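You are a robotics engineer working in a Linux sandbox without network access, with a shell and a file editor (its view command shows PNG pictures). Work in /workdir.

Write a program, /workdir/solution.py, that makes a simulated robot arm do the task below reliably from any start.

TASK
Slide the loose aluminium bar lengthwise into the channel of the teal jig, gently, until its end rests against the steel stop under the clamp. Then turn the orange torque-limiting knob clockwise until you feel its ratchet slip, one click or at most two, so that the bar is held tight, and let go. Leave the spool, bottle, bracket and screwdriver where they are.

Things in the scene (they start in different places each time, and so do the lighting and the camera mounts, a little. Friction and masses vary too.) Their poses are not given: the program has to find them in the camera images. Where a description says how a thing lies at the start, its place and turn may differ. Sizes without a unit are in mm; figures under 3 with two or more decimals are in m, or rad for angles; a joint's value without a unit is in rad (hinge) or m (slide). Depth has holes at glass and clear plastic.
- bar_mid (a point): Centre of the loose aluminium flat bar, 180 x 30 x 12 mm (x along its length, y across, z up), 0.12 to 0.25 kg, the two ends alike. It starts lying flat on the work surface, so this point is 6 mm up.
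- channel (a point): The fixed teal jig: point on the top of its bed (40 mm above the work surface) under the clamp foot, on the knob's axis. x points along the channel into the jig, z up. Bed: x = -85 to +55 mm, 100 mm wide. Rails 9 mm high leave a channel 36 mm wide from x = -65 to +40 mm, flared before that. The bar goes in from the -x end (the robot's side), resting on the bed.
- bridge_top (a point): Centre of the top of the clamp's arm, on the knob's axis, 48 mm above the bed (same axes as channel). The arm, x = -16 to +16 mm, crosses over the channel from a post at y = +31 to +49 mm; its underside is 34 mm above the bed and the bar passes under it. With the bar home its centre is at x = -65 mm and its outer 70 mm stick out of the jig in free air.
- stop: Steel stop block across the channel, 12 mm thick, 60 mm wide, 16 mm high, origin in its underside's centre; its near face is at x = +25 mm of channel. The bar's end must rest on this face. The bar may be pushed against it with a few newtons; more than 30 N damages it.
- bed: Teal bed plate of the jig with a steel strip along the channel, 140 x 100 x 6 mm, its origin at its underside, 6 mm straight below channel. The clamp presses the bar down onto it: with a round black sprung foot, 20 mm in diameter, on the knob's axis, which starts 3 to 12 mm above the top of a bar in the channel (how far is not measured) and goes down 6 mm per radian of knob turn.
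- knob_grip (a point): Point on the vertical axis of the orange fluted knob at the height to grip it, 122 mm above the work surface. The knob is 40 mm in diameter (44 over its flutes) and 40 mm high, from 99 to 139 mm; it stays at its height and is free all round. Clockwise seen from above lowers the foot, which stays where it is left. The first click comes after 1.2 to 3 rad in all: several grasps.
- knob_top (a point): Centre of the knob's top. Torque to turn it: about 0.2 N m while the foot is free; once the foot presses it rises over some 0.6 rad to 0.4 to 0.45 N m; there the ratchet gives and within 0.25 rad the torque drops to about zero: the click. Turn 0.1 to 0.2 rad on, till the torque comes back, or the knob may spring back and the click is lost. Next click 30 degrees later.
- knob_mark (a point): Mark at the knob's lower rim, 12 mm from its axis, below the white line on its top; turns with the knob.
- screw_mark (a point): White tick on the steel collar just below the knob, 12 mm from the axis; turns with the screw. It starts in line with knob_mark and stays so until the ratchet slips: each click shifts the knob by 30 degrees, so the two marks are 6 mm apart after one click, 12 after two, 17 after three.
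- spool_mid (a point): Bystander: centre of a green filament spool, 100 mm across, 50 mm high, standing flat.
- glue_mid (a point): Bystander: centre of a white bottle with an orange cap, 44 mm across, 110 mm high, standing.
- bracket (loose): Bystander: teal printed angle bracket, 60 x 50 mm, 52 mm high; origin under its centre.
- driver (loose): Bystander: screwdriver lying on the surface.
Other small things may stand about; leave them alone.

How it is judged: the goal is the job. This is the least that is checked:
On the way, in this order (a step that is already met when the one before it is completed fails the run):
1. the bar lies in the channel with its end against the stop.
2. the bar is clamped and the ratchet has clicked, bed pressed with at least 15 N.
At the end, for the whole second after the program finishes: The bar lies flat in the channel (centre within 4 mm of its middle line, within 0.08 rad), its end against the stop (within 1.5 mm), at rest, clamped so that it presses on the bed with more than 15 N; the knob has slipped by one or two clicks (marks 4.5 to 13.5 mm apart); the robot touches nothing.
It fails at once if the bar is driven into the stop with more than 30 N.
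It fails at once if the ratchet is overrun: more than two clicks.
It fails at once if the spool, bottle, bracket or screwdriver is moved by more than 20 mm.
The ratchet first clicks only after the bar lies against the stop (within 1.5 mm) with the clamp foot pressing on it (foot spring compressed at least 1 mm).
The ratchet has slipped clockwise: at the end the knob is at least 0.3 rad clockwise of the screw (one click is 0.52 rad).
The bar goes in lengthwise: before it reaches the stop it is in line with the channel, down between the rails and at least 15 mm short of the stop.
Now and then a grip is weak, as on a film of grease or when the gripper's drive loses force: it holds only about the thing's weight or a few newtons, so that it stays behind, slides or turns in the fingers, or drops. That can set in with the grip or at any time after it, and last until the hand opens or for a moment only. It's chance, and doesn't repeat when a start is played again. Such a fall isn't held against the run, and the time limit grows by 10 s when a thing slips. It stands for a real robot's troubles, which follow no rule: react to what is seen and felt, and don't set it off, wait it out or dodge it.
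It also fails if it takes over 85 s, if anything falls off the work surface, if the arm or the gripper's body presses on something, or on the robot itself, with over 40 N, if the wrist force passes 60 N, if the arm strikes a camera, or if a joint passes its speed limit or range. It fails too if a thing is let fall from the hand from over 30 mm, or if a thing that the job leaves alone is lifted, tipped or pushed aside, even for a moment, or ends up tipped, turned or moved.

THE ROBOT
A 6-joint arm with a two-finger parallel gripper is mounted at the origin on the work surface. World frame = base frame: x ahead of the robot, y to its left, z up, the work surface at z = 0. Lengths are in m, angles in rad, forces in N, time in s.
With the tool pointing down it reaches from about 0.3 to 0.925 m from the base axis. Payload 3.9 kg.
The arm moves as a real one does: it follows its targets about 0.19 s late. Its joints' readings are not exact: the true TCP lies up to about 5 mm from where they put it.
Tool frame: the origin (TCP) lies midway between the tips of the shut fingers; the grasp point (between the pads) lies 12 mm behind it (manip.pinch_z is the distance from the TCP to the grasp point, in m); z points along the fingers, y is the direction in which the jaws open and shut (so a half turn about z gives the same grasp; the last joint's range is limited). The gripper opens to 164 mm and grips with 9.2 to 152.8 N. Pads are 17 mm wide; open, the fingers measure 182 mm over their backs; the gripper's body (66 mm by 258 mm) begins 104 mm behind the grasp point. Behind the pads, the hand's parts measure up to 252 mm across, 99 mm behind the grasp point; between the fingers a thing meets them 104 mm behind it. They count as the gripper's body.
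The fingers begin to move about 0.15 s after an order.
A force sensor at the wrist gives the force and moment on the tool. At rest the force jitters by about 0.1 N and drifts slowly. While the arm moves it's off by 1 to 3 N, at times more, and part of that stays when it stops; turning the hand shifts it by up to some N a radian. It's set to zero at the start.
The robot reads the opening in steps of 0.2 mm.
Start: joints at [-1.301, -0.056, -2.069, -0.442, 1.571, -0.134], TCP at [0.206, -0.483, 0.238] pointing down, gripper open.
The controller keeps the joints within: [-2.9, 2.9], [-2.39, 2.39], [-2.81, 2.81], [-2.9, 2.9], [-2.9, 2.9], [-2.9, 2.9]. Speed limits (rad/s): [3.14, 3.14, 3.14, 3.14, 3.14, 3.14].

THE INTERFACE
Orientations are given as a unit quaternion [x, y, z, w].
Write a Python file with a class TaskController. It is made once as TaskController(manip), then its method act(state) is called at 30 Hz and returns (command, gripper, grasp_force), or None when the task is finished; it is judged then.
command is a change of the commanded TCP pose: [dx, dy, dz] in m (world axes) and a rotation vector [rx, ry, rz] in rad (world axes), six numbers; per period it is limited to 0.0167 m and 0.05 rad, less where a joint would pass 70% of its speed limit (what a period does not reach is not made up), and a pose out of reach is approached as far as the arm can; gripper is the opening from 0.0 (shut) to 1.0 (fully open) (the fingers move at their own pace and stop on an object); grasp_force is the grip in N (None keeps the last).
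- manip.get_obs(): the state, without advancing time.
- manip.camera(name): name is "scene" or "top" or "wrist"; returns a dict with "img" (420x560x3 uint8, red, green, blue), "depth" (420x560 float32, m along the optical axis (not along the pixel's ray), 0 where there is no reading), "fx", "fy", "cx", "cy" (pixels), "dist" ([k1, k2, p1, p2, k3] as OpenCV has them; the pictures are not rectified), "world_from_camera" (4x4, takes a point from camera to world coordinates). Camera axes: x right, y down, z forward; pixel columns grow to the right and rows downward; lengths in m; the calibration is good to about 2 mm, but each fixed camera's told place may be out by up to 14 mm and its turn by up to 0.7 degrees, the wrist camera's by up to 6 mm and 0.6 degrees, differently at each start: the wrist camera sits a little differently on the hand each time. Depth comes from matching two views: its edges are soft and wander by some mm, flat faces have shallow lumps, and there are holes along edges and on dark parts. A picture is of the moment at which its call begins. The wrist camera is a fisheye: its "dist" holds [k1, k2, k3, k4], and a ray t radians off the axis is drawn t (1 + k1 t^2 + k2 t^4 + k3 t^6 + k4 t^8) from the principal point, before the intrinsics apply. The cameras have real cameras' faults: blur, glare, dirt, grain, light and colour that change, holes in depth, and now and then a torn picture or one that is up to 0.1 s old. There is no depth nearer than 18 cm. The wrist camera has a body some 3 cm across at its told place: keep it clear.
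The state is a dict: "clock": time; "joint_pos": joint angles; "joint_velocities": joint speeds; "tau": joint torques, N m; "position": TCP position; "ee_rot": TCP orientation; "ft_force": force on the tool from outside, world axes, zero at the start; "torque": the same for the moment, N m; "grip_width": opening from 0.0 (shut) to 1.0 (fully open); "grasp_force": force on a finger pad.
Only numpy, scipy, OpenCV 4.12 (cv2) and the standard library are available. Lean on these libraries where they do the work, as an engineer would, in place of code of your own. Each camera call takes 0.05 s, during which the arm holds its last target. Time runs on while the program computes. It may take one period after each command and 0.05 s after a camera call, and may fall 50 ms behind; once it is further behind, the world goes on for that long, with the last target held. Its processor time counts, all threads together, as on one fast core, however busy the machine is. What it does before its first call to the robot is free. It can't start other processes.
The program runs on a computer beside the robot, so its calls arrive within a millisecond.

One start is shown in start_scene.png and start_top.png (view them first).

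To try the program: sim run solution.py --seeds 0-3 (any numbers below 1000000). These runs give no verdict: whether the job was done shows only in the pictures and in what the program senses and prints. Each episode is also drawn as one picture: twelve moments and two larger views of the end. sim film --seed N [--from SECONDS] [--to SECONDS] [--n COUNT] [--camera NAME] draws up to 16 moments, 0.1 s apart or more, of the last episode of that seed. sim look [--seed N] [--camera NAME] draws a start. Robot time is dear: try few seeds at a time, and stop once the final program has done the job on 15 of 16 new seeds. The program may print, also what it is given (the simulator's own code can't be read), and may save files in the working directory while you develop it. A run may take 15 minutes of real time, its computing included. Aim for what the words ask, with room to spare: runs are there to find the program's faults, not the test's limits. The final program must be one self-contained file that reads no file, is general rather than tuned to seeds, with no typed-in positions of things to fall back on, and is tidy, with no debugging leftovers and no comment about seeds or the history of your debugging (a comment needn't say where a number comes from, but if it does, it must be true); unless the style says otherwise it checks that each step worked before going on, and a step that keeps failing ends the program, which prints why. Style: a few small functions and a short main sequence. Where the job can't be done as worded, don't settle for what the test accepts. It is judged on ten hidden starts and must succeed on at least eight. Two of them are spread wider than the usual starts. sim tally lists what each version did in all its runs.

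View /workdir/start_scene.png

View /workdir/start_top.png

```bash
cd /workdir; ls -la; sim --help; sim run --help; sim film --help; sim look --help; nproc; python3 -V
```

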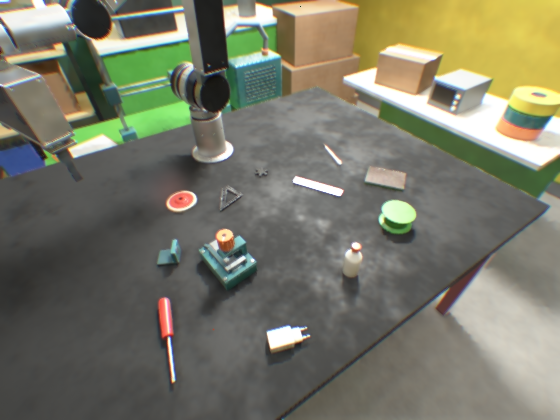

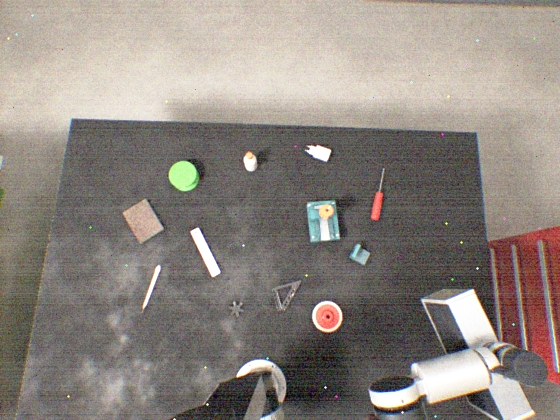

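```text
total 712
drwxr-xr-x  3 agent agent   4096 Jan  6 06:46 .
drwxr-xr-x 23 root  root    4096 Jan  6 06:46 ..
drwxr-xr-x  2 agent agent   4096 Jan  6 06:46 pics
-rw-r--r--  1 agent agent 248641 Jan  1  1970 start_scene.png
-rw-r--r--  1 agent agent 466332 Jan  1  1970 start_top.png
usage: sim [-h] {run,look,film,tally} ...

positional arguments:
  {run,look,film,tally}

options:
  -h, --help            show this help message and exit
usage: sim run [-h] [--seeds SEEDS] [--film] program

positional arguments:
  program

options:
  -h, --help     show this help message and exit
  --seeds SEEDS
  --film
usage: sim film [-h] [--seed SEED] [--from START] [--to STOP] [--n N]
                [--camera CAMERA]

options:
  -h, --help       show this help message and exit
  --seed SEED
  --from START
  --to STOP
  --n N
  --camera CAMERA
usage: sim look [-h] [--seed SEED] [--camera CAMERA]

options:
  -h, --help       show this help message and exit
  --seed SEED
  --camera CAMERA
4
Python 3.13.15
```

```bash
cd /workdir; mkdir -p dev data; cat > dev/cap0.py <<'E'
import numpy as np, pickle, time, os
class TaskController:
    def __init__(s, m):
        s.m=m
        print([a for a in dir(m) if not a.startswith('_')], m.pinch_z)
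    def act(s, st):
        d={n:s.m.camera(n) for n in ('scene','top','wrist')}
        d['st']=st
        print(st)
        for n in ('scene','top','wrist'):
            print(n,{k:v for k,v in d[n].items() if k not in('img','depth')})
        pickle.dump(d,open('/workdir/data/s_%d.pkl'%int(time.time()*1000),'wb'))
        return None
E
sim run dev/cap0.py --seeds 0-5; ls data pics
```

```text
seed 0: ran (1.45 s)
  peaks (forces smoothed over 0.04 s; joint_speed as a share of its limit): {'wrist_N': 0.04, 'joint_speed': 0.0}
  printed:
    ['MotionError', 'camera', 'get_obs', 'pinch_z'] 0.0115
    {'clock': 0.0, 'joint_pos': array([-1.30120203, -0.05623398, -2.06953837, -0.44137802,  1.57079991,
           -0.13420529]), 'joint_velocities': array([ 6.74460885e-04, -9.00770938e-04, -1.02246772e-03,  5.29052703e-05,
           -7.60382407e-04,  1.55255473e-04]), 'tau': array([ 1.47647288e-02, -3.13510512e+01,  2.94697879e+01, -7.79533800e+00,
           -3.12363306e-03,  7.41165279e-03]), 'position': array([ 0.20615702, -0.48238768,  0.23802375]), 'ee_rot': array([ 8.34540210e-01, -5.50946748e-01, -4.24461735e-04, -3.72938587e-04]), 'ft_force': array([0., 0., 0.]), 'torque': array([-2.89823793e-05, -4.07791336e-04,  2.46677220e-04]), 'grasp_force': 0.0, 'grip_width': 0.9994392295501645}
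    scene {'fx': 294.62222222222226, 'fy': 294.62222222222226, 'cx': 279.5, 'cy': 209.5, 'dist': array([ 0.003 , -0.0001,  0.    ,  0.    ,  0.    ]), 'world_from_camera': array([[ 0.50773479,  0.62184531, -0.59624978,  1.04317045],
           [ 0.86149378, -0.3618037 ,  0.35626751, -0.3261382 ],
           [ 0.0058179 , -0.69455489, -0.71941619,  0.694627  ],
           [ 0.        ,  0.        ,  0.        ,  1.        ]])}
    top {'fx': 343.5075, 'fy': 343.02625, 'cx': 278.00375, 'cy': 209.66625, 'dist': array([-0.05533,  0.06123, -0.00026,  0.00124, -0.02078]), 'world_from_camera': array([[-0.03156832, -0.97889617,  0.20190527,  0.34309677],
           [-0.99949764,  0.03148561, -0.00362209, -0.04513126],
           [-0.00281147, -0.20191819, -0.97939836,  1.22642752],
           [ 0.        ,  0.        ,  0.        ,  1.        ]])}
    wrist {'fx': 216.153, 'fy': 216.237, 'cx': 279.101, 'cy': 211.187, 'dist': array([-0.02242,  0.00425, -0.00316,  0.00027]), 'world_from_camera': array([[-9.19556744e-01, -3.85916876e-01, -7.40510606e-02,
             2.30556801e-01],
           [-3.92956713e-01,  9.02770946e-01,  1.74898943e-01,
            -5.45913249e-01],
           [-6.45307420e-04,  1.89928364e-01, -9.81797739e-01,
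             4.71311654e-01],
           [ 0.00000000e+00,  0.00000000e+00,  0.00000000e+00,
             1.00000000e+00]])}
seed 1: ran (1.45 s)
  peaks (forces smoothed over 0.04 s; joint_speed as a share of its limit): {'wrist_N': 0.04, 'joint_speed': 0.0}
  printed:
    ['MotionError', 'camera', 'get_obs', 'pinch_z'] 0.0115
    {'clock': 0.0, 'joint_pos': array([-1.30119958, -0.05623173, -2.06954179, -0.44138046,  1.5708006 ,
           -0.13419879]), 'joint_velocities': array([-0.00013602, -0.00032944, -0.00084961,  0.00049191,  0.00149493,
            0.00117789]), 'tau': array([ 1.87958592e-02, -3.13754275e+01,  2.94789883e+01, -7.79257737e+00,
            1.74181104e-02,  1.72868198e-02]), 'position': array([ 0.20615816, -0.48238625,  0.23802126]), 'ee_rot': array([ 8.34539096e-01, -5.50948433e-01, -4.25452215e-04, -3.74260352e-04]), 'ft_force': array([0., 0., 0.]), 'torque': array([0.00472653, 0.00315084, 0.00178101]), 'grasp_force': 0.0, 'grip_width': 0.9994392295501645}
    scene {'fx': 294.62222222222226, 'fy': 294.62222222222226, 'cx': 279.5, 'cy': 209.5, 'dist': array([ 0.003 , -0.0001,  0.    ,  0.    ,  0.    ]), 'world_from_camera': array([[ 0.53773669,  0.58625658, -0.60592282,  1.04983326],
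           [ 0.84306102, -0.3659238 ,  0.39414196, -0.34747166],
           [ 0.00934673, -0.72277451, -0.69102073,  0.6501493 ],
           [ 0.        ,  0.        ,  0.        ,  1.        ]])}
    top {'fx': 343.5075, 'fy': 343.02625, 'cx': 278.00375, 'cy': 209.66625, 'dist': array([-0.05533,  0.06123, -0.00026,  0.00124, -0.02078]), 'world_from_camera': array([[-0.04051992, -0.97696731,  0.20950657,  0.31480766],
           [-0.99908698,  0.04245697,  0.00475474, -0.03185751],
           [-0.01354024, -0.20912262, -0.97779568,  1.24178731],
           [ 0.        ,  0.        ,  0.        ,  1.        ]])}
    wrist {'fx': 216.153, 'fy': 216.237, 'cx': 279.101, 'cy': 211.187, 'dist': array([-0.02242,  0.00425, -0.00316,  0.00027]), 'world_from_camera': array([[-9.19556744e-01, -3.85916876e-01, -7.40510606e-02,
             2.30558932e-01],
           [-3.92956713e-01,  9.02770946e-01,  1.74898943e-01,
            -5.45912100e-01],
           [-6.45307420e-04,  1.89928364e-01, -9.81797739e-01,
             4.71319384e-01],
           [ 0.00000000e+00,  0.00000000e+00,  0.00000000e+00,
             1.00000000e+00]])}
seed 2: ran (1.45 s)
  peaks (forces smoothed over 0.04 s; joint_speed as a share of its limit): {'wrist_N': 0.04, 'joint_speed': 0.0}
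  printed:
    ['MotionError', 'camera', 'get_obs', 'pinch_z'] 0.0115
    {'clock': 0.0, 'joint_pos': array([-1.30119627, -0.05623165, -2.06954022, -0.44137825,  1.57079793,
           -0.13419682]), 'joint_velocities': array([-0.00028217, -0.00106119,  0.00089653,  0.00096356,  0.00092703,
           -0.00070654]), 'tau': array([ 1.48315086e-02, -3.13918134e+01,  2.94690614e+01, -7.79570858e+00,
           -1.43688035e-03, -1.34144464e-02]), 'position': array([ 0.20615898, -0.48238583,  0.23802158]), 'ee_rot': array([ 8.34539464e-01, -5.50947876e-01, -4.26602936e-04, -3.73489659e-04]), 'ft_force': array([0., 0., 0.]), 'torque': array([-7.25576513e-05,  6.86662049e-04,  5.17807355e-04]), 'grasp_force': 0.0, 'grip_width': 0.9994392295501645}
    scene {'fx': 294.62222222222226, 'fy': 294.62222222222226, 'cx': 279.5, 'cy': 209.5, 'dist': array([ 0.003 , -0.0001,  0.    ,  0.    ,  0.    ]), 'world_from_camera': array([[ 0.49103982,  0.62160059, -0.61032172,  1.05931656],
           [ 0.87105349, -0.36005638,  0.33410361, -0.31214842],
           [-0.01207123, -0.69568104, -0.71824938,  0.67154335],
           [ 0.        ,  0.        ,  0.        ,  1.        ]])}
    top {'fx': 343.5075, 'fy': 343.02625, 'cx': 278.00375, 'cy': 209.66625, 'dist': array([-0.05533,  0.06123, -0.00026,  0.00124, -0.02078]), 'world_from_camera': array([[-1.10554229e-01, -9.71780392e-01,  2.08376179e-01,
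             3.33087574e-01],
           [-9.93870070e-01,  1.08051354e-01, -2.33920799e-02,
            -1.92088506e-02],
           [ 2.16636254e-04, -2.09684941e-01, -9.77768980e-01,
             1.25760438e+00],
           [ 0.00000000e+00,  0.00000000e+00,  0.00000000e+00,
             1.00000000e+00]])}
    wrist {'fx': 216.153, 'fy': 216.237, 'cx': 279.101, 'cy': 211.187, 'dist': array([-0.02242,  0.00425, -0.00316,  0.00027]), 'world_from_camera': array([[-9.19556744e-01, -3.85916876e-01, -7.40510606e-02,
             2.30571997e-01],
           [-3.92956713e-01,  9.02770946e-01,  1.74898943e-01,
            -5.45896647e-01],
           [-6.45307420e-04,  1.89928364e-01, -9.81797739e-01,
             4.71320432e-01],
           [ 0.00000000e+00,  0.00000000e+00,  0.00000000e+00,
             1.00000000e+00]])}
seed 3: ran (1.45 s)
  peaks (forces smoothed over 0.04 s; joint_speed as a share of its limit): {'wrist_N': 0.04, 'joint_speed': 0.0}
  printed:
    ['MotionError', 'camera', 'get_obs', 'pinch_z'] 0.0115
    {'clock': 0.0, 'joint_pos': array([-1.30119865, -0.05623209, -2.06954267, -0.44137853,  1.57080391,
           -0.13420009]), 'joint_velocities': array([-4.75186421e-04,  4.95449796e-05,  2.79485092e-04,  1.19685859e-03,
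           -1.46646465e-05, -4.31304813e-04]), 'tau': array([-7.27014350e-04, -3.14193435e+01,  2.94648736e+01, -7.77485335e+00,
            7.33515338e-03, -2.68982628e-03]), 'position': array([ 0.20615932, -0.48238485,  0.23802054]), 'ee_rot': array([ 8.34539706e-01, -5.50947509e-01, -4.25288848e-04, -3.76311544e-04]), 'ft_force': array([0., 0., 0.]), 'torque': array([-0.00372094,  0.0005828 ,  0.00283656]), 'grasp_force': 0.0, 'grip_width': 0.9994392295501645}
    scene {'fx': 294.62222222222226, 'fy': 294.62222222222226, 'cx': 279.5, 'cy': 209.5, 'dist': array([ 0.003 , -0.0001,  0.    ,  0.    ,  0.    ]), 'world_from_camera': array([[ 0.501355  ,  0.62056348, -0.60294621,  1.0617421 ],
           [ 0.86522122, -0.36436267,  0.34443009, -0.32716944],
           [-0.00595035, -0.6943636 , -0.71959974,  0.67431852],
           [ 0.        ,  0.        ,  0.        ,  1.        ]])}
    top {'fx': 343.5075, 'fy': 343.02625, 'cx': 278.00375, 'cy': 209.66625, 'dist': array([-0.05533,  0.06123, -0.00026,  0.00124, -0.02078]), 'world_from_camera': array([[ 0.02336997, -0.9841244 ,  0.17593469,  0.34623791],
           [-0.99972539, -0.02270056,  0.00581675, -0.03470959],
           [-0.00173059, -0.17602231, -0.98438466,  1.25460503],
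           [ 0.        ,  0.        ,  0.        ,  1.        ]])}
    wrist {'fx': 216.153, 'fy': 216.237, 'cx': 279.101, 'cy': 211.187, 'dist': array([-0.02242,  0.00425, -0.00316,  0.00027]), 'world_from_camera': array([[-9.19556756e-01, -3.85915788e-01, -7.40565862e-02,
             2.30563233e-01],
           [-3.92956681e-01,  9.02766969e-01,  1.74919545e-01,
            -5.45912142e-01],
           [-6.48374118e-04,  1.89949479e-01, -9.81793652e-01,
             4.71304478e-01],
           [ 0.00000000e+00,  0.00000000e+00,  0.00000000e+00,
             1.00000000e+00]])}
seed 4: ran (1.45 s)
  peaks (forces smoothed over 0.04 s; joint_speed as a share of its limit): {'wrist_N': 0.04, 'joint_speed': 0.0}
  printed:
    ['MotionError', 'camera', 'get_obs', 'pinch_z'] 0.0115
    {'clock': 0.0, 'joint_pos': array([-1.301199  , -0.05623163, -2.06954091, -0.44137656,  1.57080112,
           -0.13420025]), 'joint_velocities': array([-3.97102968e-05, -2.58510180e-04, -1.82142379e-04,  1.75370024e-05,
           -3.24076771e-04,  4.34046594e-04]), 'tau': array([ 1.15896238e-02, -3.14062366e+01,  2.94647903e+01, -7.78833682e+00,
           -1.80614153e-02, -1.01964475e-02]), 'position': array([ 0.20615838, -0.48238533,  0.23802082]), 'ee_rot': array([ 8.34539657e-01, -5.50947582e-01, -4.26459834e-04, -3.75480338e-04]), 'ft_force': array([0., 0., 0.]), 'torque': array([ 0.00066007, -0.00123454,  0.00577705]), 'grasp_force': 0.0, 'grip_width': 0.9994392295501645}
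    scene {'fx': 294.62222222222226, 'fy': 294.62222222222226, 'cx': 279.5, 'cy': 209.5, 'dist': array([ 0.003 , -0.0001,  0.    ,  0.    ,  0.    ]), 'world_from_camera': array([[ 0.4942998 ,  0.59774116, -0.63116814,  1.05755606],
           [ 0.86919593, -0.35061842,  0.34866195, -0.30460312],
           [-0.01288958, -0.72095231, -0.6928648 ,  0.68124511],
           [ 0.        ,  0.        ,  0.        ,  1.        ]])}
    top {'fx': 343.5075, 'fy': 343.02625, 'cx': 278.00375, 'cy': 209.66625, 'dist': array([-0.05533,  0.06123, -0.00026,  0.00124, -0.02078]), 'world_from_camera': array([[ 8.46090719e-02, -9.73592219e-01,  2.12036546e-01,
             3.18996358e-01],
           [-9.96414198e-01, -8.27197969e-02,  1.77815098e-02,
            -4.53463408e-02],
           [ 2.27680483e-04, -2.12780702e-01, -9.77099955e-01,
             1.23936090e+00],
           [ 0.00000000e+00,  0.00000000e+00,  0.00000000e+00,
             1.00000000e+00]])}
    wrist {'fx': 216.153, 'fy': 216.237, 'cx': 279.101, 'cy': 211.187, 'dist': array([-0.02242,  0.00425, -0.00316,  0.00027]), 'world_from_camera': array([[-9.19556744e-01, -3.85916876e-01, -7.40510606e-02,
             2.30555067e-01],
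           [-3.92956713e-01,  9.02770946e-01,  1.74898943e-01,
            -5.45916923e-01],
           [-6.45307420e-04,  1.89928364e-01, -9.81797739e-01,
             4.71320797e-01],
           [ 0.00000000e+00,  0.00000000e+00,  0.00000000e+00,
             1.00000000e+00]])}
seed 5: ran (1.45 s)
  peaks (forces smoothed over 0.04 s; joint_speed as a share of its limit): {'wrist_N': 0.04, 'joint_speed': 0.0}
  printed:
    ['MotionError', 'camera', 'get_obs', 'pinch_z'] 0.0115
    {'clock': 0.0, 'joint_pos': array([-1.30119847, -0.05623423, -2.06954155, -0.44138227,  1.57080158,
           -0.13420334]), 'joint_velocities': array([ 0.00040686,  0.00070088, -0.00042017, -0.00050538,  0.00057808,
            0.00013683]), 'tau': array([ 1.34283613e-02, -3.14403067e+01,  2.94461711e+01, -7.77976891e+00,
           -2.30506552e-02,  8.63038964e-03]), 'position': array([ 0.20615919, -0.48238667,  0.2380231 ]), 'ee_rot': array([ 8.34540655e-01, -5.50946075e-01, -4.23413494e-04, -3.73131447e-04]), 'ft_force': array([0., 0., 0.]), 'torque': array([-0.00555978, -0.00195544, -0.00047433]), 'grasp_force': 0.0, 'grip_width': 0.9994392295501645}
    scene {'fx': 294.62222222222226, 'fy': 294.62222222222226, 'cx': 279.5, 'cy': 209.5, 'dist': array([ 0.003 , -0.0001,  0.    ,  0.    ,  0.    ]), 'world_from_camera': array([[ 0.5112975 ,  0.61615715, -0.59910369,  1.05342793],
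           [ 0.85935869, -0.35941845,  0.36375956, -0.33400435],
           [ 0.00880414, -0.70083431, -0.71326976,  0.67868068],
           [ 0.        ,  0.        ,  0.        ,  1.        ]])}
    top {'fx': 343.5075, 'fy': 343.02625, 'cx': 278.00375, 'cy': 209.66625, 'dist': array([-0.05533,  0.06123, -0.00026,  0.00124, -0.02078]), 'world_from_camera': array([[-0.11455508, -0.9732833 ,  0.19898932,  0.33073115],
           [-0.99341251,  0.11282849, -0.02003304, -0.02322405],
           [-0.00295384, -0.19997337, -0.97979688,  1.23039826],
           [ 0.        ,  0.        ,  0.        ,  1.        ]])}
    wrist {'fx': 216.153, 'fy': 216.237, 'cx': 279.101, 'cy': 211.187, 'dist': array([-0.02242,  0.00425, -0.00316,  0.00027]), 'world_from_camera': array([[-9.19556756e-01, -3.85915788e-01, -7.40565862e-02,
             2.30572303e-01],
           [-3.92956681e-01,  9.02766969e-01,  1.74919545e-01,
            -5.45901042e-01],
           [-6.48374118e-04,  1.89949479e-01, -9.81793652e-01,
             4.71303234e-01],
           [ 0.00000000e+00,  0.00000000e+00,  0.00000000e+00,
             1.00000000e+00]])}
6 run
data:
s_1799218009025.pkl
s_1799218009085.pkl
s_1799218009146.pkl
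s_1799218009170.pkl
s_1799218012647.pkl
s_1799218012842.pkl

pics:
```

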